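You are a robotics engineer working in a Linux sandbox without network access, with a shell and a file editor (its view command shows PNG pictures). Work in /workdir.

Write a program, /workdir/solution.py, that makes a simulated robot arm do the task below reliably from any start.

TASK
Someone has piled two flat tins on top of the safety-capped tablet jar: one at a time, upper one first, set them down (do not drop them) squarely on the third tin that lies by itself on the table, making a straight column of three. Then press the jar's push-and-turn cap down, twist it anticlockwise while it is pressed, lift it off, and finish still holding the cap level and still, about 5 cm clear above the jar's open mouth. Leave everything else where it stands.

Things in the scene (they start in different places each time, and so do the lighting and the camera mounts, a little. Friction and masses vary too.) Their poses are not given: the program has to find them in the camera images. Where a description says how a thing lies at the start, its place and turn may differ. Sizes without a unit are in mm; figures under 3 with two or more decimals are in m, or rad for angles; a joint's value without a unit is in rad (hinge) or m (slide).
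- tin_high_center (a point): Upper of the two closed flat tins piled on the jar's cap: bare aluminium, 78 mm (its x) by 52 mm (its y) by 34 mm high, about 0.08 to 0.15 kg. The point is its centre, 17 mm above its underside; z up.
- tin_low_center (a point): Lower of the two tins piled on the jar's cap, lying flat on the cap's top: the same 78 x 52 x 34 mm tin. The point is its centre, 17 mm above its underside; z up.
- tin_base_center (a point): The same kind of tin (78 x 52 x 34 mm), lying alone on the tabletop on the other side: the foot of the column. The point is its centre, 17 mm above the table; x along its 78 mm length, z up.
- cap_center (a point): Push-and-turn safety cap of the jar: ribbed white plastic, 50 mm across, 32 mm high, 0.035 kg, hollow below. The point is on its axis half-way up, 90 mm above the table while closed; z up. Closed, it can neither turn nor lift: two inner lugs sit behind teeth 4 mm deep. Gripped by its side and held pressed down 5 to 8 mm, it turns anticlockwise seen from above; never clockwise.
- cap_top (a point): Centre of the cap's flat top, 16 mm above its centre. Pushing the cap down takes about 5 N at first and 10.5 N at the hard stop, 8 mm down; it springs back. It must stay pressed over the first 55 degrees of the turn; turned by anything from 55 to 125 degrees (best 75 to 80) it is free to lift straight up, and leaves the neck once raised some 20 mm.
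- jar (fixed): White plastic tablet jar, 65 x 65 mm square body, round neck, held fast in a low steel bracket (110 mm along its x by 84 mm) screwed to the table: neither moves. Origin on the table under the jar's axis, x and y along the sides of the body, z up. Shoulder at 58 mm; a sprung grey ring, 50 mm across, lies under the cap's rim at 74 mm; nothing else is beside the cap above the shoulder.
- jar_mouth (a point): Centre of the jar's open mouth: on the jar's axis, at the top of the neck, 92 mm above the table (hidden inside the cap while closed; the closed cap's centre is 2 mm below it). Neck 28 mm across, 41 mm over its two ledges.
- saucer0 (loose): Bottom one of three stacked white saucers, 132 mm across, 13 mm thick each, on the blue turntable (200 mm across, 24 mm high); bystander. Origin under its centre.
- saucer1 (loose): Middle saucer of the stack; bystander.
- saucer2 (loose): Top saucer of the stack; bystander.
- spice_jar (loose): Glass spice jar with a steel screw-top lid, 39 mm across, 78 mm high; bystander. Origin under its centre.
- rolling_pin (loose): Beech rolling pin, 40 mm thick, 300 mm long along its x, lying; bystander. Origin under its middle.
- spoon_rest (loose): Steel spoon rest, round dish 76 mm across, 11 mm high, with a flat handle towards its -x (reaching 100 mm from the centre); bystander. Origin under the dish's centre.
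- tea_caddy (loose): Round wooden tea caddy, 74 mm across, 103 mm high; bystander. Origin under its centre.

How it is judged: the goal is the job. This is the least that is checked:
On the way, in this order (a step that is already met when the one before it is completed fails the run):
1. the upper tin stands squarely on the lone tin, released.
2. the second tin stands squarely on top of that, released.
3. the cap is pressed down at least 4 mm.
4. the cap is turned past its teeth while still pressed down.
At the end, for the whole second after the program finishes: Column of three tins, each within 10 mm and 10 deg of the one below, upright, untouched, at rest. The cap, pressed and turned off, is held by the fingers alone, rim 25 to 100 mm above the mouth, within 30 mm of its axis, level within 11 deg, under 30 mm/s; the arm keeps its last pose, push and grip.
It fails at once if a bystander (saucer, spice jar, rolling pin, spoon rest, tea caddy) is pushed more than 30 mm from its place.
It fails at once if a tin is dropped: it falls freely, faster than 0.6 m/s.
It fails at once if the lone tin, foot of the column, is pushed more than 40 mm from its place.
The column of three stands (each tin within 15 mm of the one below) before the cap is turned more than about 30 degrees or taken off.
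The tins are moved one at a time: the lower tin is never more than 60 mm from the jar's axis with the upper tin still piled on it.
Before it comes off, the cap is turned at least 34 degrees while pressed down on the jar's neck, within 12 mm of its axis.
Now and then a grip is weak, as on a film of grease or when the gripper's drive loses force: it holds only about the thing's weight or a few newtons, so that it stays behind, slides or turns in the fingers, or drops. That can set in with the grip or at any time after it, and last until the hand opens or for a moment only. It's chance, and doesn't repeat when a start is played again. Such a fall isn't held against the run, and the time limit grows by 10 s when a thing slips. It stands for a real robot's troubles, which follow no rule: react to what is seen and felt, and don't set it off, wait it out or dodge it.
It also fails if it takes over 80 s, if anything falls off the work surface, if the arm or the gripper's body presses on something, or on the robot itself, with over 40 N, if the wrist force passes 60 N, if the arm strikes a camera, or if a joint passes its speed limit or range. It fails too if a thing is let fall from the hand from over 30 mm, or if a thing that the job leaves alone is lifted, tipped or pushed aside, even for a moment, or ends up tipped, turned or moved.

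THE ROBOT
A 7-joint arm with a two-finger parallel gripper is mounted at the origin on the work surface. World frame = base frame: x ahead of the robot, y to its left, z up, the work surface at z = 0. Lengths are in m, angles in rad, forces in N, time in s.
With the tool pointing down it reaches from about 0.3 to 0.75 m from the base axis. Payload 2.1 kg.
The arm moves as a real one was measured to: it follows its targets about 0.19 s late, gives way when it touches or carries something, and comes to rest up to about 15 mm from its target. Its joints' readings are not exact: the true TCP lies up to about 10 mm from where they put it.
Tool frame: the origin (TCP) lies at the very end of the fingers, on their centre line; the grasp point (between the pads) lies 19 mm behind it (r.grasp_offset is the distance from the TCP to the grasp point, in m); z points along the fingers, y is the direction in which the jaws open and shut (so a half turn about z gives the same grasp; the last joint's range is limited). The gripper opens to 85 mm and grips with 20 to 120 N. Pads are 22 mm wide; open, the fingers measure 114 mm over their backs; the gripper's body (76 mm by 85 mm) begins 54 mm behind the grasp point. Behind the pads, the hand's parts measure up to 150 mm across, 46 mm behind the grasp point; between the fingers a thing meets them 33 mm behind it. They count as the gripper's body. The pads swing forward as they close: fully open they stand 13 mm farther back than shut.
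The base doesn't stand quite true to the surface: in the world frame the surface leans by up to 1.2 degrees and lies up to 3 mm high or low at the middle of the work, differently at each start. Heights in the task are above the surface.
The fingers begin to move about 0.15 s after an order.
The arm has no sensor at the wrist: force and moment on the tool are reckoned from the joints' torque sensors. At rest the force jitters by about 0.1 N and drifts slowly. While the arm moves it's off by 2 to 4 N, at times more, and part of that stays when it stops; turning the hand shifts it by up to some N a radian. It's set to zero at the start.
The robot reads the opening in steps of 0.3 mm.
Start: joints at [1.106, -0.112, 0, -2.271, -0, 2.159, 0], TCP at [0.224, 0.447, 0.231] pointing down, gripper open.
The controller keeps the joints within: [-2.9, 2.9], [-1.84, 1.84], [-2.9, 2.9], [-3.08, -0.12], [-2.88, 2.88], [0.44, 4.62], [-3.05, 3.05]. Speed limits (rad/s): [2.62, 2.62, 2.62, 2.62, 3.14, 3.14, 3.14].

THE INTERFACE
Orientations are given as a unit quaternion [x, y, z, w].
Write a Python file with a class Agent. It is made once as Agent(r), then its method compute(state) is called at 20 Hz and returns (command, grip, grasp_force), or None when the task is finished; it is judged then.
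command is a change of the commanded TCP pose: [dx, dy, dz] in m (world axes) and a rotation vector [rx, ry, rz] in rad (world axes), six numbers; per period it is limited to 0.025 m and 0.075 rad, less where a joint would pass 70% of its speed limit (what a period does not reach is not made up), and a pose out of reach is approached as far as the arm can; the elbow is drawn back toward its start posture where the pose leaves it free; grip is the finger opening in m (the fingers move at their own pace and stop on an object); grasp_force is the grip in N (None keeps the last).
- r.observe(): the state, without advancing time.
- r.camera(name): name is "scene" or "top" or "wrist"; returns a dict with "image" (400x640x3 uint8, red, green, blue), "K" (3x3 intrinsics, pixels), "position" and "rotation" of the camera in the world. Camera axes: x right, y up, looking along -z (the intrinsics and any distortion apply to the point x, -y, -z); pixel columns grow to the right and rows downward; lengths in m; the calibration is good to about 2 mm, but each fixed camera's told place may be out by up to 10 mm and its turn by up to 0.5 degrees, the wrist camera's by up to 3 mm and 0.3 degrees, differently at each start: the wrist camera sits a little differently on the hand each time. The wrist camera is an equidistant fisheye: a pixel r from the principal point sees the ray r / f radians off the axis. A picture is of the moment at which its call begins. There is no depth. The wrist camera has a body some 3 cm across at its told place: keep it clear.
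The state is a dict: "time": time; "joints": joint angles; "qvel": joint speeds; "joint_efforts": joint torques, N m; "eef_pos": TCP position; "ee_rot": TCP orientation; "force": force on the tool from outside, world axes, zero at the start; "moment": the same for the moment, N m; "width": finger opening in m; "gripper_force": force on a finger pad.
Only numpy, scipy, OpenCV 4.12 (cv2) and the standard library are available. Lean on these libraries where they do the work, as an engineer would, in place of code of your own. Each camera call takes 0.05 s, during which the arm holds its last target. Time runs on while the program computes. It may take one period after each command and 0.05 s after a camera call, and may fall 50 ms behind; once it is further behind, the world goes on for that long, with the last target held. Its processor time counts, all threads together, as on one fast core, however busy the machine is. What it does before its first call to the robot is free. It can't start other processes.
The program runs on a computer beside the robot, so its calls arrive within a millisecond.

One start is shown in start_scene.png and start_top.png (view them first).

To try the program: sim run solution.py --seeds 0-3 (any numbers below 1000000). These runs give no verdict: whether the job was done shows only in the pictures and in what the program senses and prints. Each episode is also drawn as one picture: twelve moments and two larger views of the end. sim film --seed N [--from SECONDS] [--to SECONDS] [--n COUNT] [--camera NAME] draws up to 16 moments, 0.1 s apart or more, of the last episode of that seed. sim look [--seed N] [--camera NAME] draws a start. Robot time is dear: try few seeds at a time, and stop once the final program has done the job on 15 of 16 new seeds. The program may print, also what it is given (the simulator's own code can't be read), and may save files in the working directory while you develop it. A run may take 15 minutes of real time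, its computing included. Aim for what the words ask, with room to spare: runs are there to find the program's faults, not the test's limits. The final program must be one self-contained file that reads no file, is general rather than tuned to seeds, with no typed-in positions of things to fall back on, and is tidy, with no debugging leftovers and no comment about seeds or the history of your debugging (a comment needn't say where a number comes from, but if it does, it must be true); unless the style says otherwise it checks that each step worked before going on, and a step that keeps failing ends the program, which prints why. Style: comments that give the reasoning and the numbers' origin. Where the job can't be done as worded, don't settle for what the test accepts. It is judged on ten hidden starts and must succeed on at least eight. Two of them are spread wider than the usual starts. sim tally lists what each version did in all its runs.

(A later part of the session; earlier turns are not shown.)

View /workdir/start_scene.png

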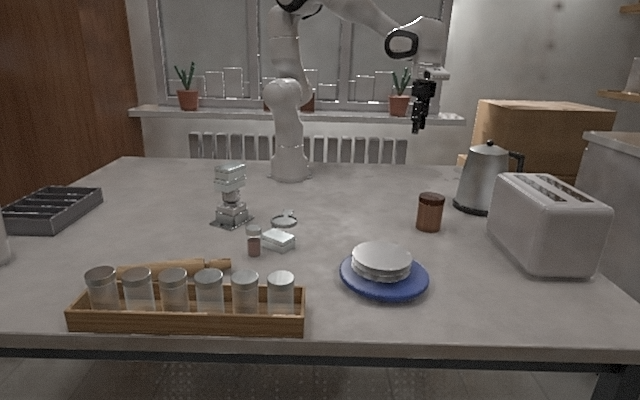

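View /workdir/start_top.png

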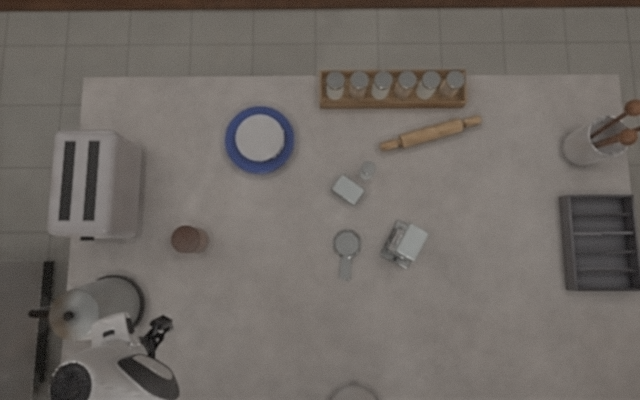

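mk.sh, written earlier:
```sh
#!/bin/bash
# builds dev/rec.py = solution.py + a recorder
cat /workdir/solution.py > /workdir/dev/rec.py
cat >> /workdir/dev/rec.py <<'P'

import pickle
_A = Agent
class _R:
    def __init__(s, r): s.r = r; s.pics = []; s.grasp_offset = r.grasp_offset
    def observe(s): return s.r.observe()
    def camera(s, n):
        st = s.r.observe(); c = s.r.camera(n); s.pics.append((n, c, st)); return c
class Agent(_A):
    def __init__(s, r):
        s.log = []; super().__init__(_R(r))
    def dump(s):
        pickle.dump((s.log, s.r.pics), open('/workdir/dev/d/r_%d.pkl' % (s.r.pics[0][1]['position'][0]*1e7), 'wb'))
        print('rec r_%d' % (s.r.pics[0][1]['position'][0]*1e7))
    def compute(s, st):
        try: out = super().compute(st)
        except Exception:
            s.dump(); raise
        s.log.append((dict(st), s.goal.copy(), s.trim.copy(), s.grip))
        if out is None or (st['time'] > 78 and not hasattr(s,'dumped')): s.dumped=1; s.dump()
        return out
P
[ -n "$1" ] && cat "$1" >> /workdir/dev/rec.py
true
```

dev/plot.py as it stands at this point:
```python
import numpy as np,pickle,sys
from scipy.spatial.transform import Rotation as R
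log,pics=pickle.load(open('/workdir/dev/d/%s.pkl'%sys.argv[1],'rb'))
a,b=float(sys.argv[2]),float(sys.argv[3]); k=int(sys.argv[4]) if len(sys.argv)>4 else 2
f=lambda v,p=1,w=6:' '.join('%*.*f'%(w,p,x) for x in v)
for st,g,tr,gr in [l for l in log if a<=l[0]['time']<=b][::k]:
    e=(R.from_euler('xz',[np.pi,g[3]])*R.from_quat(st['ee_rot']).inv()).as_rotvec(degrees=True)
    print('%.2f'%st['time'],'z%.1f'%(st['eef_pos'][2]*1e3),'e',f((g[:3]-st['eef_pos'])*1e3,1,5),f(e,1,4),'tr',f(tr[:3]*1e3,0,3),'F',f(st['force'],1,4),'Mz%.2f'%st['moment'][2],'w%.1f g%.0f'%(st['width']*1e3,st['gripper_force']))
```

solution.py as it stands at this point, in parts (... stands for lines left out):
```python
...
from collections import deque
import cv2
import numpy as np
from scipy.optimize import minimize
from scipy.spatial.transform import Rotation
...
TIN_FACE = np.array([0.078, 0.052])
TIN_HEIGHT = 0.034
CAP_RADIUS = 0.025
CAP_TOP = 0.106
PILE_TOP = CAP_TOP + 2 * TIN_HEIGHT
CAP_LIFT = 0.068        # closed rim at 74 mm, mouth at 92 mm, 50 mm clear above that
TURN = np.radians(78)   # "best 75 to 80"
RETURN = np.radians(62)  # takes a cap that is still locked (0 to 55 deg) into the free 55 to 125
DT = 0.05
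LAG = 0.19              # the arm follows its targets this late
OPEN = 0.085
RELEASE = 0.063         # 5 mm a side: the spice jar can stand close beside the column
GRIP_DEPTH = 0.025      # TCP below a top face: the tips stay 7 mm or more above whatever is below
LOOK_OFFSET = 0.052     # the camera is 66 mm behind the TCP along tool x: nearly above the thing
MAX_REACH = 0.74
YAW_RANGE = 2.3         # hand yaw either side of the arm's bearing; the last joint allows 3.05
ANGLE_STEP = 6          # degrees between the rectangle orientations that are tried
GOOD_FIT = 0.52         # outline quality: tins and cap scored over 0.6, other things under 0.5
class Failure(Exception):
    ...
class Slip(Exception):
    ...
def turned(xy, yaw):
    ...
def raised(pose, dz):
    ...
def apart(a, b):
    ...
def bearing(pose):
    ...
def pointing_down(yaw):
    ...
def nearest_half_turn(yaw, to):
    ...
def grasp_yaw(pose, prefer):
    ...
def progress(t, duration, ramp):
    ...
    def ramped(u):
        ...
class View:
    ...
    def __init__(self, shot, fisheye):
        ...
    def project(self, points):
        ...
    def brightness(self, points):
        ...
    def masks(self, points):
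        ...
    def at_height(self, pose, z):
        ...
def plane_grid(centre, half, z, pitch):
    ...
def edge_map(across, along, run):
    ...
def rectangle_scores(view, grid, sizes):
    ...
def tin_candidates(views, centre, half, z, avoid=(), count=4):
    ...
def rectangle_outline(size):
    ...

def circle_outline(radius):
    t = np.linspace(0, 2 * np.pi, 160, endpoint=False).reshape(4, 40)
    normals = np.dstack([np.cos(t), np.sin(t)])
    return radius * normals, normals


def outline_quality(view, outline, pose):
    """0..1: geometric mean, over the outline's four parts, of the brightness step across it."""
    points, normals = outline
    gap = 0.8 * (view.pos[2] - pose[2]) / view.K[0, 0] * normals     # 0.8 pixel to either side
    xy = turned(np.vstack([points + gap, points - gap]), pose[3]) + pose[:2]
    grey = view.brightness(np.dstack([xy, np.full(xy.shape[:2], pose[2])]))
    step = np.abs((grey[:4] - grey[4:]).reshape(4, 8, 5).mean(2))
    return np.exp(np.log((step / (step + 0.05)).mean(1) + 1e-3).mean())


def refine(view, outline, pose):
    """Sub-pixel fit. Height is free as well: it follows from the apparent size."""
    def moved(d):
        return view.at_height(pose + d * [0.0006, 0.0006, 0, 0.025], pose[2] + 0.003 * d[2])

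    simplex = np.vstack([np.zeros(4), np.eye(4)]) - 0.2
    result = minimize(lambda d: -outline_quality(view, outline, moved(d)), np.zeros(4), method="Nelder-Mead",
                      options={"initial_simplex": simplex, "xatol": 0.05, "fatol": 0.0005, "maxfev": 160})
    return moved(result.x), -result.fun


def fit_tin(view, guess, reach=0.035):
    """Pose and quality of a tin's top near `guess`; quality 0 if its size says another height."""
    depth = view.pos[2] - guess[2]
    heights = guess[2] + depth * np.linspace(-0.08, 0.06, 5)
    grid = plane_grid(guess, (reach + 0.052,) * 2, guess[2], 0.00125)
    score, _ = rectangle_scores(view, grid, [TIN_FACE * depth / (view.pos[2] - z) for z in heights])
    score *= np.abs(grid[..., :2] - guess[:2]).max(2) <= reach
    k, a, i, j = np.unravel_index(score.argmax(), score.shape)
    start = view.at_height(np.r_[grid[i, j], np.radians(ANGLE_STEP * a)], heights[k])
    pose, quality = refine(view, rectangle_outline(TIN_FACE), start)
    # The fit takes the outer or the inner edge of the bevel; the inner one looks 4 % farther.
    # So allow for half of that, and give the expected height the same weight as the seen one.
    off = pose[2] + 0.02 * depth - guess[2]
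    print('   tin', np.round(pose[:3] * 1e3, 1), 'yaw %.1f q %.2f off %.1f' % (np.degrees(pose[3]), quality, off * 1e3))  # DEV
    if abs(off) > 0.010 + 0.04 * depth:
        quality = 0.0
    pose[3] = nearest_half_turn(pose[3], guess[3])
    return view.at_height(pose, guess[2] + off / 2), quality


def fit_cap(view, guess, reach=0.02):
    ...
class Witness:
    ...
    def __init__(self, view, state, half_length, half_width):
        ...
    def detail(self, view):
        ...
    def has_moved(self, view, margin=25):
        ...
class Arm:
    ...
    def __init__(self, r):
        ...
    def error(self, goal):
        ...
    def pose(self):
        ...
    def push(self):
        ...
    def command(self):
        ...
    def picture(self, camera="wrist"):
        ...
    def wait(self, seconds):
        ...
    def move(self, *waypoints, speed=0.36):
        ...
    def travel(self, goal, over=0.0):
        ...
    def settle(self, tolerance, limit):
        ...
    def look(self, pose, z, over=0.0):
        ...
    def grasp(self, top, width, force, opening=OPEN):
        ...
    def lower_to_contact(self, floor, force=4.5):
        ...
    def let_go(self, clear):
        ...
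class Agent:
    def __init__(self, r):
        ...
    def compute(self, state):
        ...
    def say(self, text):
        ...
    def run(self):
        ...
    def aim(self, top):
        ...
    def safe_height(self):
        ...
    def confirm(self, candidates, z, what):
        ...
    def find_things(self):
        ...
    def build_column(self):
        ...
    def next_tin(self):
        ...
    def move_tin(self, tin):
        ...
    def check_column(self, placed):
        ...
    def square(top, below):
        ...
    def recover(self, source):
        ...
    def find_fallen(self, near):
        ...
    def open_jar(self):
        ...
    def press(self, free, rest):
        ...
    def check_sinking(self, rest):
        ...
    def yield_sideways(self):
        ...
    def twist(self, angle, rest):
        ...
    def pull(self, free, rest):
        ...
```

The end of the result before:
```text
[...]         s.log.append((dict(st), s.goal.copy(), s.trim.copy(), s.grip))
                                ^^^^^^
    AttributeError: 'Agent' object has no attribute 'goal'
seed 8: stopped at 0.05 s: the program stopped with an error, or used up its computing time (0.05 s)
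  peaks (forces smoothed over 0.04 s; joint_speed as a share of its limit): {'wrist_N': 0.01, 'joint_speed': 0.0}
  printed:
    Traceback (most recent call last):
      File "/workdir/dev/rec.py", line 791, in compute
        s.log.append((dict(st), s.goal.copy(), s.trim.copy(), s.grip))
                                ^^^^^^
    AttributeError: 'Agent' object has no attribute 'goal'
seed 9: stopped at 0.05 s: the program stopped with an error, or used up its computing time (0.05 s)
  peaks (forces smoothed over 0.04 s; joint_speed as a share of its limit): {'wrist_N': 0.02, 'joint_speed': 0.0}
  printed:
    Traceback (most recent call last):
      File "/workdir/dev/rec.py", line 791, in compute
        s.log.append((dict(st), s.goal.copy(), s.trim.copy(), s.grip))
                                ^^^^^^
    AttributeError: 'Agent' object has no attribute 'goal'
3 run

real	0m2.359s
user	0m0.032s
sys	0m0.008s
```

```bash
cd /workdir; sed -i 's/s.goal.copy(), s.trim.copy(), s.grip/s.arm.goal.copy(), s.arm.trim.copy(), s.arm.grip/; s/s.r.pics/s.arm.r.pics/g' dev/mk.sh; dev/mk.sh; time sim run dev/rec.py --seeds 7-9
```

```text
seed 7: ran (40.93 s, 1.78 s of it while the program computed)
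  peaks (forces smoothed over 0.04 s; joint_speed as a share of its limit): {'wrist_N': 21.33, 'joint_speed': 0.35}
  printed:
       tin [574.  118.   20.5] yaw 167.2 q 0.58 off -7.4
       tin [ 519.4 -115.9  166.8] yaw 174.4 q 0.79 off -3.5
    11.2 grasp 0.051376 49.78033483028412 [ 0.7 -0.2 -1.2  0.9  0.5 -0.6]
       witness 0 0.99 0.99
       witness 0 0.79 0.79
       witness 0 0.81 0.81
    15.3 touch [-0.5 -0.9  6.7  1.2] ahead 0.7
       tin [576.1 115.4  71.6] yaw 167.6 q 0.64 off 4.7
     17.3 s  tin 2 is 3.8 mm and 0.4 deg from the one below
       tin [ 516.1 -116.4  132. ] yaw 1.0 q 0.76 off -2.5
    22.8 grasp 0.051376 49.51141119003296 [ 0.4 -0.3 -0.7 -0.2  0.4 -0.9]
       witness 0 0.99 0.99
       witness 0 0.92 0.92
       witness 0 0.87 0.87
    26.8 touch [ 0.4 -0.4 -1.1  1.8] ahead 0.4
       tin [583.  113.   95.3] yaw 167.2 q 0.49 off -4.7
       tin [582.  109.1  88.1] yaw 168.2 q 0.37 off 22.8
       tin [616.3 101.    9.4] yaw 77.1 q 0.46 off -21.2
     28.7 s  tin 3 is 6.4 mm and 0.4 deg from the one below
       cap [ 516.5 -116.2  104.1] q 0.75 off 1.0
    34.1 grasp 0.04867199999999999 74.447937682271 [-2.1  0.1  0.6 -1.2  0.8  0.3]
    35.5 pressed 8.3 F 16.2
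    37.5 twisted 76.4 [-6.2  2.8 19.2] down 8.4
       witness 0 0.78 0.78
     39.6 s  done: the cap is off
    rec r_3790029
seed 8: ran (44.26 s, 1.66 s of it while the program computed)
  peaks (forces smoothed over 0.04 s; joint_speed as a share of its limit): {'wrist_N': 23.52, 'joint_speed': 0.53}
  printed:
       tin [ 549.7 -290.8   26.4] yaw 58.7 q 0.76 off -1.5
       tin [397.3 188.4 172.6] yaw 19.2 q 0.73 off 2.4
    11.9 grasp 0.051376 50.023605823516846 [ 0.4  0.9 -1.1  0.   2.   0. ]
       witness 0 0.94 0.94
       witness 0 0.66 0.66
       witness 0 0.69 0.69
    16.9 touch [-0.7  0.9  4.2  2.2] ahead 0.7
       tin [ 553.5 -295.    64.9] yaw 57.4 q 0.68 off -2.6
     18.8 s  tin 2 is 5.0 mm and 1.3 deg from the one below
       tin [396.4 188.2 139.8] yaw 11.8 q 0.57 off 2.5
    24.9 grasp 0.05103799999999999 49.081159830093384 [ 0.3  0.7 -1.   0.4  1.6  0.2]
       witness 0 0.91 0.91
       witness 0 0.57 0.57
       witness 0 0.51 0.51
    29.8 touch [-0.3 -0.4  1.1  0.3] ahead 0.4
       tin [ 552.3 -295.4  100.8] yaw 57.9 q 0.68 off -1.9
     31.6 s  tin 3 is 1.2 mm and 0.6 deg from the one below
       cap [397.7 188.6 106.5] q 0.76 off -1.9
    37.6 grasp 0.04867199999999999 74.55359548330307 [-1.5 -0.1 -0.4 -0.6  3.9 -0.4]
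    38.9 pressed 8.3 F 17.5
    40.9 twisted 76.1 [-2.  -0.9 20.2] down 8.3
       witness 0 0.68 0.68
     43.0 s  done: the cap is off
    rec r_4376621
seed 9: ran (40.28 s, 1.52 s of it while the program computed)
  peaks (forces smoothed over 0.04 s; joint_speed as a share of its limit): {'wrist_N': 22.38, 'joint_speed': 0.52}
  printed:
       tin [579.1 176.6  22.9] yaw 147.0 q 0.79 off -4.9
       tin [ 610.  -120.3  169.9] yaw 6.5 q 0.74 off -0.3
    10.9 grasp 0.051376 49.74586308002472 [-0.7  0.3  0.   0.5  2.3  1.6]
       witness 0 0.97 0.97
       witness 0 0.47 0.47
       witness 0 0.52 0.52
    15.3 touch [ 0.8 -0.4  0.5  0.9] ahead -0.6
       tin [585.3 176.4  60.9] yaw 146.9 q 0.82 off -1.0
     17.4 s  tin 2 is 6.0 mm and 0.1 deg from the one below
       tin [ 607.9 -118.9  135.5] yaw 11.5 q 0.77 off -0.5
    22.1 grasp 0.051376 49.00573790073395 [-1.4  0.3 -0.8  1.6  4.1 -0.9]
       witness 0 0.97 0.97
       witness 16 0.21 0.44
       witness 16 0.35 0.43
     24.7 s  the tin has shifted in the fingers
    27.0 touch [ 3.9  1.2 -0.9  0.7] ahead -1.3
       tin [589.5 174.5  95. ] yaw 144.3 q 0.75 off -1.2
     29.0 s  tin 3 is 4.7 mm and 2.7 deg from the one below
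       cap [ 606.4 -124.1  107.6] q 0.70 off 2.0
    33.4 grasp 0.047658 73.33125559947803 [-1.3  0.3 -0.4  0.4  3.2  0.4]
    34.9 pressed 8.5 F 13.8
    36.9 twisted 76.3 [-11.    1.   18.7] down 8.7
       witness 0 0.85 0.85
     39.0 s  done: the cap is off
    rec r_4269995
seed 7 drawn, picture: /workdir/pics/film_18_7.png
seed 8 drawn, picture: /workdir/pics/film_18_8.png
seed 9 drawn, picture: /workdir/pics/film_18_9.png
3 run

real	1m33.535s
user	0m0.030s
sys	0m0.004s
```

```bash
cd /workdir; python3 - <<'E'
import cv2,numpy as np,pickle
I=[]
for f,sel in (('r_3790029',(3,8,9,14,15,16)),('r_4376621',(3,8,9,14,15,16)),('r_4269995',(3,8,9,11,13,14,15,16))):
    log,pics=pickle.load(open('dev/d/%s.pkl'%f,'rb'))
    for i in sel:
        n,c,st=pics[i]; im=cv2.resize(c['image'][20:300,180:460,::-1],(384,384),interpolation=cv2.INTER_CUBIC)
        cv2.putText(im,'%s %d t=%.1f'%(f,i,st['time']),(5,18),0,.6,(0,255,255),1); I.append(im)
cv2.imwrite('m1.png',np.vstack([np.hstack(I[i:i+5]) for i in range(0,20,5)]))
E
python3 dev/plot.py r_3790029 13.5 17.5 2
```

View /workdir/m1.png

View /workdir/pics/film_18_7.png

```text
13.53 z122.0 e   2.1   3.7 -50.6  0.1 -1.0  0.1 tr   4  -3   4 F -0.7 -2.3  0.7 Mz-0.10 w51.4 g50
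13.62 z96.3 e   2.9   3.0 -27.8  0.0 -1.2  0.1 tr   4  -2   4 F -0.6 -1.7 -0.5 Mz-0.08 w51.4 g50
13.72 z76.4 e   3.4   2.3  -7.9  0.0 -1.4  0.0 tr   5  -2   4 F -1.9 -2.1 -2.9 Mz-0.05 w51.4 g50
13.82 z66.0 e   3.1   1.7   2.4  0.0 -1.4  0.0 tr   6  -2   5 F -0.1 -1.8 -1.1 Mz-0.10 w51.4 g50
13.93 z64.3 e   1.8   1.2   4.1  0.0 -1.1  0.0 tr   6  -2   7 F -1.0 -2.5 -0.6 Mz-0.09 w51.4 g50
14.03 z65.7 e  -0.5   0.4   1.0 -0.0 -0.6  0.0 tr   4  -2   8 F  0.1 -1.6 -1.4 Mz-0.11 w51.4 g50
14.18 z67.9 e  -2.3  -0.4  -4.7 -0.0 -0.2 -0.0 tr   3  -2   8 F -0.7 -3.0 -1.8 Mz-0.13 w51.4 g50
14.28 z68.4 e  -2.6  -0.5  -8.7  0.0 -0.1 -0.0 tr   2  -2   8 F -1.0 -2.9 -1.6 Mz-0.14 w51.4 g50
14.38 z67.5 e  -2.1  -0.0 -11.3  0.1 -0.1 -0.0 tr   1  -2   8 F -0.8 -3.4 -1.8 Mz-0.16 w51.4 g50
14.47 z65.5 e  -0.8   0.6 -12.8  0.1 -0.1 -0.0 tr   2  -2   8 F -0.3 -3.1 -1.1 Mz-0.15 w51.4 g50
14.57 z63.2 e   0.9   1.2 -14.0  0.2 -0.0 -0.0 tr   2  -1   8 F -0.7 -3.4 -1.4 Mz-0.16 w51.4 g50
14.68 z61.1 e   2.2   1.4 -15.4  0.2  0.0 -0.0 tr   4  -1   8 F -0.9 -3.1 -2.1 Mz-0.15 w51.4 g50
14.78 z58.8 e   2.5   1.2 -16.6  0.2  0.1 -0.1 tr   5  -0   8 F -0.6 -3.3 -1.5 Mz-0.18 w51.4 g50
14.88 z55.8 e   2.3   1.0 -17.1  0.2  0.1 -0.1 tr   6   0   8 F -0.3 -4.3 -1.1 Mz-0.25 w51.4 g50
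14.97 z52.1 e   2.4   0.9 -16.9  0.2  0.1 -0.1 tr   7   0   8 F -0.0 -4.0 -1.8 Mz-0.23 w51.4 g50
15.07 z48.2 e   2.6   1.1 -16.5  0.2  0.1 -0.1 tr   8   1   8 F -0.1 -2.9 -1.0 Mz-0.16 w51.4 g50
15.18 z47.4 e   1.1   1.0 -19.2  0.2  0.2 -0.1 tr   8   1   8 F  0.1 -3.1 -0.5 Mz-0.17 w51.4 g50
15.28 z47.1 e   0.5   0.9   0.0  0.2  0.3 -0.1 tr   8   1   8 F -2.4 -3.7  7.9 Mz-0.12 w51.4 g51
15.38 z47.3 e  -0.1   0.8  -0.2  0.2  0.4 -0.1 tr   8   1   8 F -1.4 -3.7  2.3 Mz-0.19 w51.4 g50
15.47 z48.6 e  -1.8   0.4  -1.4  0.2  0.5 -0.1 tr   8   1   8 F -0.8 -3.1 -1.7 Mz-0.15 w51.4 g50
15.57 z49.6 e  -3.3   0.2  -2.5  0.2  0.7 -0.1 tr   8   1   8 F -1.5 -3.0  0.2 Mz-0.12 w57.1 g0
15.68 z50.5 e  -4.6   0.1  -1.2  0.2  0.8 -0.1 tr   5   1   7 F -1.2 -3.3 -0.1 Mz-0.15 w62.9 g0
15.78 z50.8 e  -5.0   0.1  10.1  0.2  0.9 -0.1 tr   4   1   6 F -1.3 -3.1 -0.3 Mz-0.15 w62.9 g0
15.88 z51.0 e  -5.1  -0.1  29.1  0.2  0.9 -0.1 tr   2   1   6 F -1.4 -2.9 -0.7 Mz-0.13 w62.9 g0
15.97 z54.6 e  -5.0  -0.3  41.1  0.1  0.7  0.1 tr   2   1   6 F -0.6 -3.2 -1.5 Mz-0.19 w62.9 g0
16.07 z65.9 e  -5.4  -0.2  35.0  0.2  0.5  0.2 tr   0   1   7 F -1.4 -3.6 -0.9 Mz-0.15 w62.9 g0
16.18 z83.0 e  -6.3  -0.2  18.3  0.2  0.5  0.4 tr  -1   1   8 F -0.9 -0.6 -0.3 Mz0.01 w62.9 g0
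16.27 z98.3 e  -6.3  -0.4  10.3  0.2  0.7  0.5 tr  -2   1   7 F -0.3 -0.9 -0.1 Mz-0.04 w62.9 g0
16.38 z107.2 e  -3.9  -1.1  15.1  0.2  0.7  0.5 tr  -4   1   6 F -0.2 -2.4  0.6 Mz-0.14 w62.9 g0
16.48 z111.7 e  14.5  -4.9  18.0  0.2  0.4  0.6 tr  -4   0   6 F  0.3 -2.3 -0.6 Mz-0.14 w62.9 g0
16.57 z117.1 e  39.6  -9.3  12.9  0.2  0.1  0.7 tr  -4   0   6 F -1.8 -1.3 -1.2 Mz-0.07 w62.9 g0
16.68 z126.1 e  42.5  -8.7   3.9  0.3  0.1  0.7 tr   0  -0   6 F -1.1 -1.7 -1.4 Mz-0.11 w62.9 g0
16.77 z136.4 e  28.6  -4.0  -6.4  0.3  0.4  0.7 tr   4  -1   6 F -0.2 -2.2  0.3 Mz-0.11 w62.9 g0
16.88 z141.9 e  14.0   0.3 -11.9  0.3  0.6  0.8 tr   6  -0   5 F  0.4 -2.2  0.3 Mz-0.09 w62.9 g0
16.98 z141.0 e   4.4   2.5 -11.0  0.3  0.5  0.8 tr   4   2   3 F -0.7 -3.5  0.7 Mz-0.14 w62.9 g0
17.07 z136.8 e  -0.1   2.4  -6.8  0.2  0.2  0.7 tr   2   3   2 F -0.4 -2.8 -0.0 Mz-0.14 w62.9 g0
17.18 z132.4 e  -1.1   1.9  -2.4  0.2 -0.1  0.6 tr   1   3   3 F -0.8 -2.8 -0.1 Mz-0.13 w62.9 g0
17.47 z129.6 e  -0.4   1.6   5.3  0.1 -0.3  0.2 tr   1   4   5 F -0.2 -2.5  0.5 Mz-0.14 w62.9 g0
```

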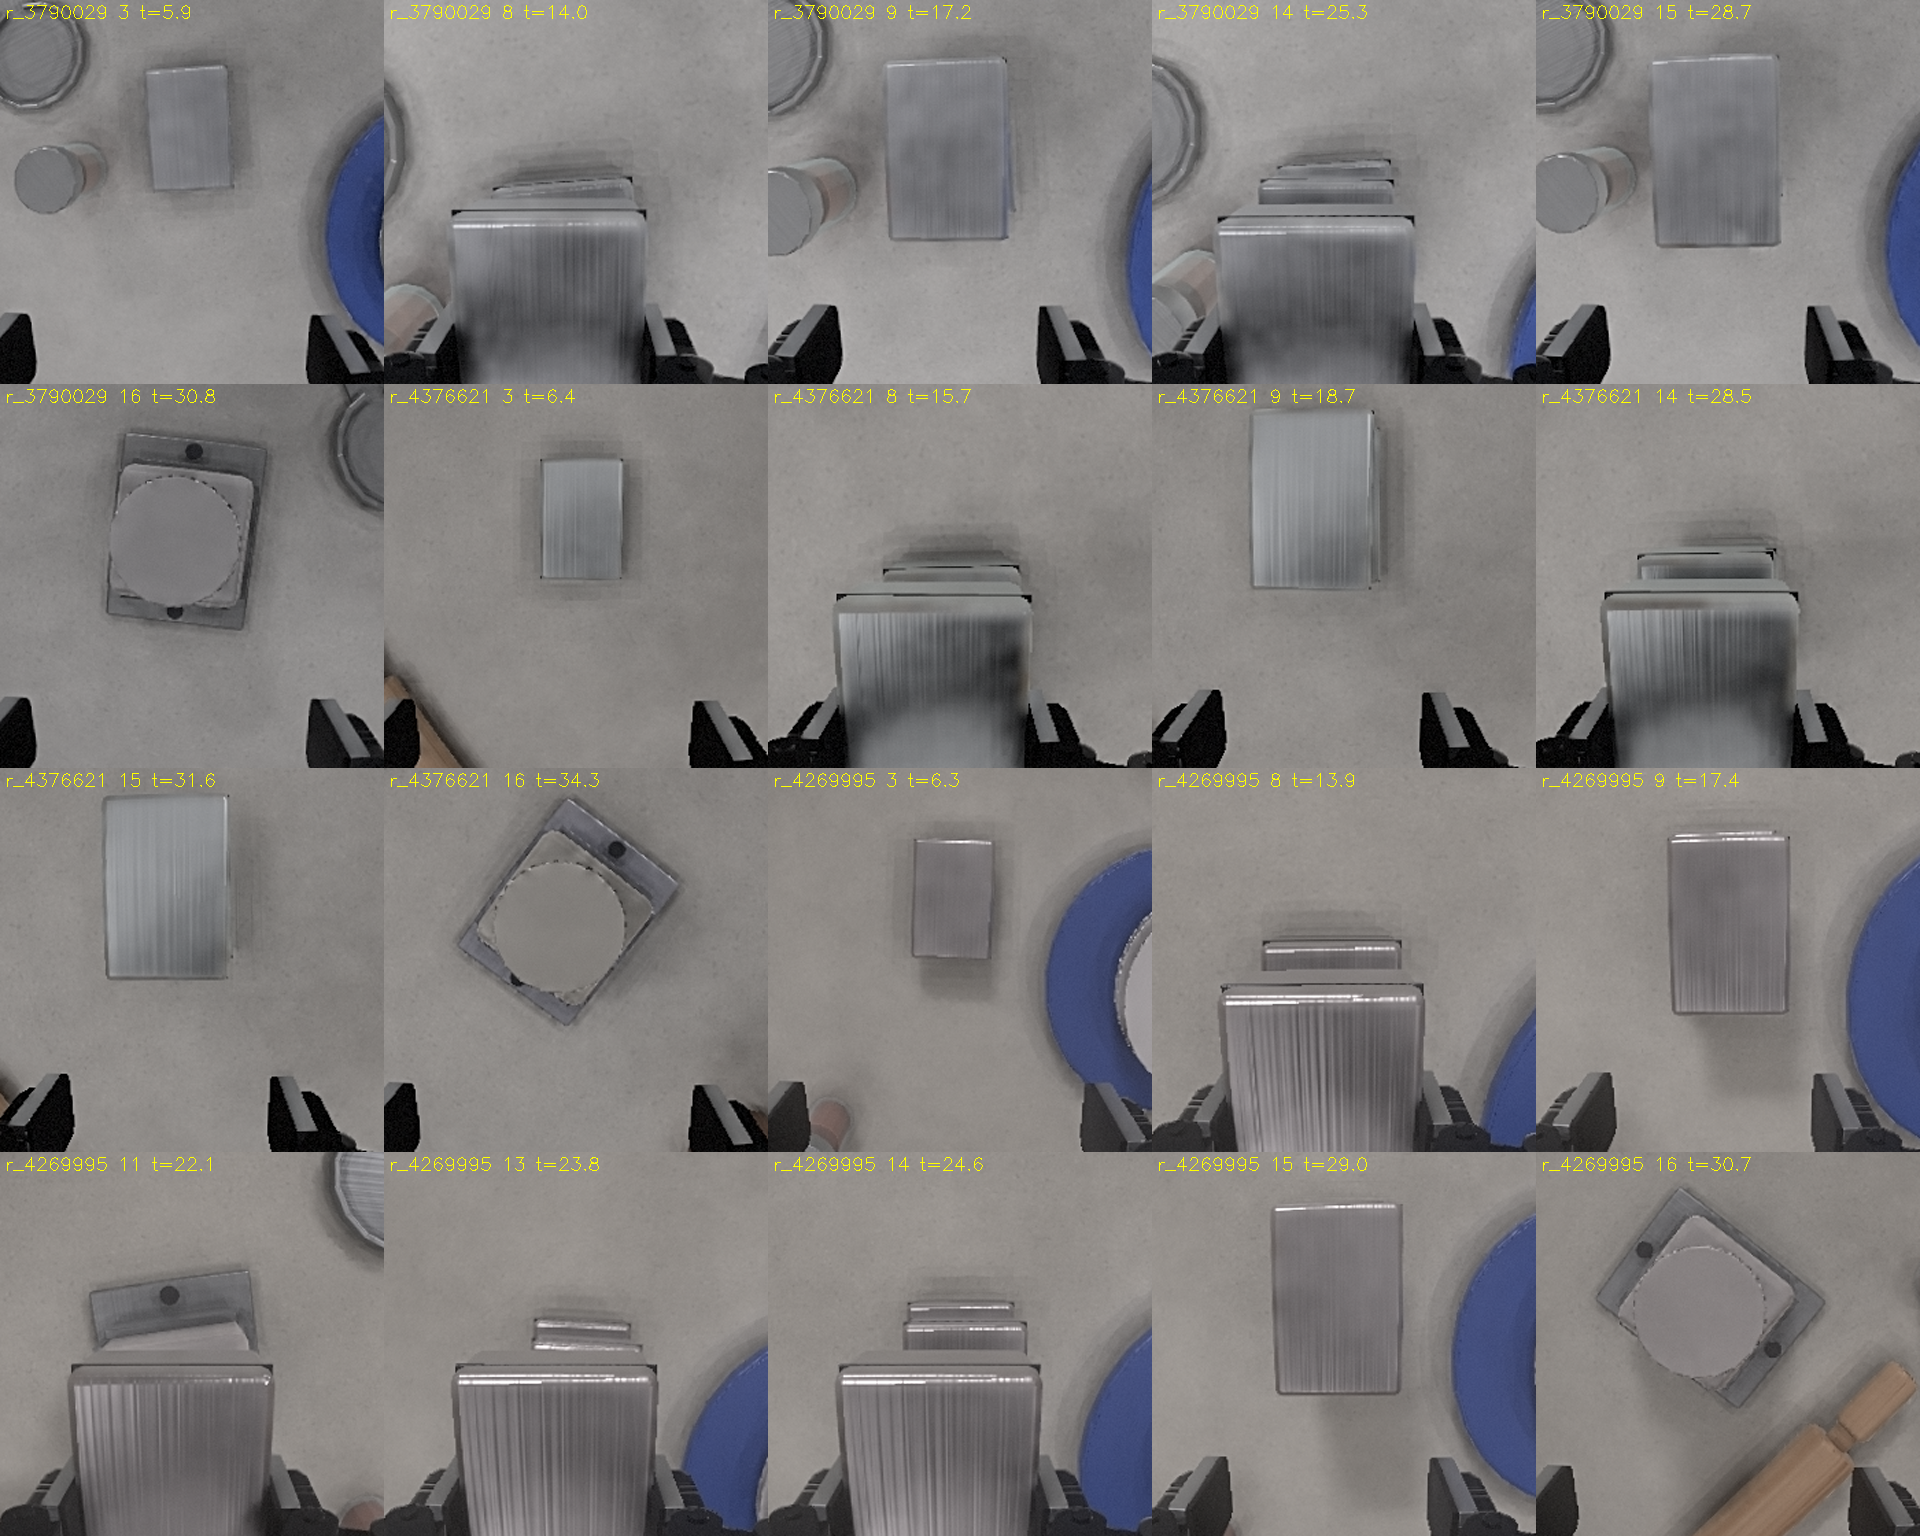

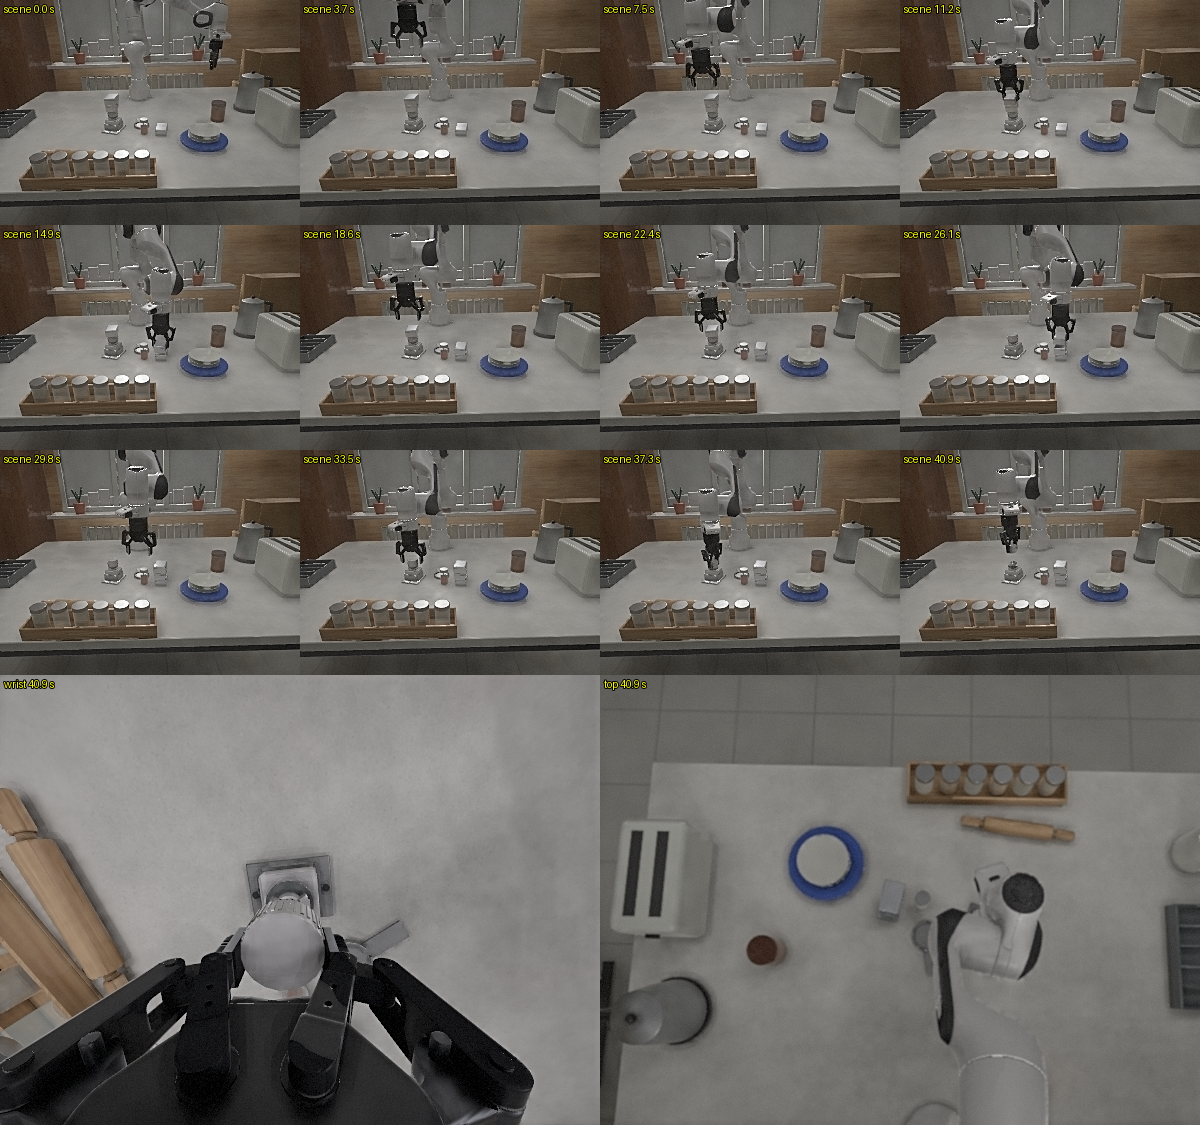

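```bash
cd /workdir; python3 - <<'E'
s=open('solution.py').read()
a=s.index('def outline_quality'); b=s.index('def refine')
s=s[:a]+'''def edge_strength(view, outline, pose, offsets):
    """0..1 [offset, part]: the brightness step across each part of the outline, moved outwards."""
    points, normals = outline
    gap = 0.8 * (view.pos[2] - pose[2]) / view.K[0, 0]      # 0.8 pixel to either side
    out = np.add.outer([gap, -gap], offsets)[..., None, None, None]
    xy = turned((points + out * normals).reshape(-1, 40, 2), pose[3]) + pose[:2]
    outer, inner = view.brightness(np.dstack([xy, np.full(xy.shape[:2], pose[2])])).reshape(2, -1, 4, 8, 5)
    step = np.abs((outer - inner).mean(-1))
    return (step / (step + 0.05)).mean(-1) + 1e-3


def outline_quality(view, outline, pose):
    return edge_strength(view, outline, pose, [0.0]).prod() ** 0.25


def snap_rectangle(view, pose):
    """Exhaustive local search. Bevel and lid seam give rival edges, which would trap a descent."""
    pitch, n = 0.0003, 24
    offsets = pitch * np.arange(-n, n + 1)
    shifts = np.arange(-14, 15)
    best = (0.0, pose)
    for yaw in pose[3] + np.radians(np.arange(-5, 6)):
        strength = edge_strength(view, rectangle_outline(TIN_FACE), np.r_[pose[:3], yaw], offsets)
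        for grown in np.arange(-0.06, 0.061, 0.01):
            # At a given turn and scale, the two pairs of opposite sides can be placed separately.
            pairs = [strength[n + g + shifts, 2 * k] * strength[n + g - shifts, 2 * k + 1]
                     for k, g in enumerate(np.rint(grown * TIN_FACE / 2 / pitch).astype(int))]
            score = pairs[0].max() * pairs[1].max()
            if score > best[0]:
                centre = pose[:2] + turned([pitch * shifts[p.argmax()] for p in pairs], yaw)
                z = view.pos[2] - (view.pos[2] - pose[2]) / (1 + grown)
                best = (score, view.at_height(np.r_[centre, pose[2], yaw], z))
    return best[1]


'''+s[b:]
s=s.replace("refine(view, rectangle_outline(TIN_FACE), start)","refine(view, rectangle_outline(TIN_FACE), snap_rectangle(view, start))")
open('solution.py','w').write(s)
E
cat > dev/t4.py <<'E'
import sys;sys.path.insert(0,'.')
from solution import *
import pickle,time
from scipy.ndimage import median_filter
D={'r_3790029':((.575,.117),(.518,-.116)),'r_4376621':((.551,-.293),(.397,.188)),'r_4269995':((.584,.176),(.609,-.12))}
I=[]
for f,(b,p) in D.items():
    log,pics=pickle.load(open('dev/d/%s.pkl'%f,'rb'))
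    for i,xy,z in ((3,b,.034),(9,b,.068),(15,b,.102),(4,p,.174),(10,p,.14)):
        v=View(pics[i][1],True); t=time.time(); P,q=fit_tin(v,np.r_[xy,z,0],0.035)
        g=np.mgrid[-.048:.048:.00025,-.048:.048:.00025].transpose(1,2,0)
        xyw=turned(g,P[3])+P[:2]; u,w=v.project(np.dstack([xyw,np.full(g.shape[:2],P[2])]))
        im=cv2.remap(pics[i][1]['image'][...,::-1].copy(),u,w,cv2.INTER_CUBIC); im=cv2.convertScaleAbs(im,alpha=2,beta=-110)
        for a in (-1,1):
            for t_ in range(50,350,30): cv2.circle(im,(192+a*104,t_),1,(0,0,255),-1)
            for t_ in range(100,300,30): cv2.circle(im,(t_,192+a*156),1,(0,0,255),-1)
        I.append(im)
    def detail(s,view):
        g=view.grey[:,s.columns]; return cv2.GaussianBlur(np.clip(median_filter(g,(11,1))-g,0,0.6),(0,0),0.8)
    Witness.detail=detail
    for a,bs,hl,hw in ((5,(6,7,8),.039,.02),(11,(12,13,14),.039,.02),(17,(18,),.025,.014)):
        w=Witness(View(pics[a][1],True),pics[a][2],hl,hw)
        for k in bs: w.has_moved(View(pics[k][1],True))
cv2.imwrite('m1.png',np.vstack([np.hstack(I[i:i+5]) for i in range(0,15,5)]))
E
python3 dev/t4.py
```

View /workdir/m1.png

```text
   tin [575.5 118.   17.4] yaw 170.7 q 0.70 off -10.5
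   tin [578.1 115.6  64.8] yaw 167.5 q 0.68 off 0.9
   tin [580.7 112.9 102.6] yaw 168.3 q 0.67 off 4.4
   tin [ 519.2 -117.9  166.6] yaw 174.4 q 0.81 off -3.6
   tin [ 517.4 -116.3  133. ] yaw 0.8 q 0.78 off -3.3
   witness 0 1.00 1.00
   witness 0 0.98 0.98
   witness 0 0.97 0.97
   witness 0 1.00 1.00
   witness 0 0.99 0.99
   witness 0 0.99 0.99
   witness 0 0.85 0.85
   tin [ 550.2 -290.1   29.8] yaw 59.0 q 0.77 off 2.0
   tin [ 553.6 -295.2   64.8] yaw 58.4 q 0.71 off 0.9
   tin [ 553.  -296.6   95.9] yaw 57.8 q 0.71 off -2.1
   tin [397.3 188.4 172.6] yaw 19.2 q 0.73 off 2.4
   tin [397.7 186.4 134.4] yaw 9.8 q 0.68 off -1.7
   witness 0 0.97 0.97
   witness 0 0.95 0.95
   witness 0 0.94 0.94
   witness 0 0.99 0.99
   witness 0 0.95 0.95
   witness 0 0.94 0.94
   witness 0 0.77 0.77
   tin [579.1 176.6  23.7] yaw 147.2 q 0.80 off -4.1
   tin [585.4 176.4  61. ] yaw 146.9 q 0.82 off -2.9
   tin [589.5 173.4  95.7] yaw 146.3 q 0.83 off -2.5
   tin [ 609.6 -120.6  177.2] yaw 6.6 q 0.78 off 6.9
   tin [ 608.4 -118.6  138.3] yaw 11.7 q 0.75 off 2.1
   witness 0 0.97 0.97
   witness 0 0.90 0.90
   witness 0 0.91 0.91
   witness 0 0.98 0.98
   witness 0 0.84 0.84
   witness 0 0.91 0.91
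   witness 0 0.69 0.69
```

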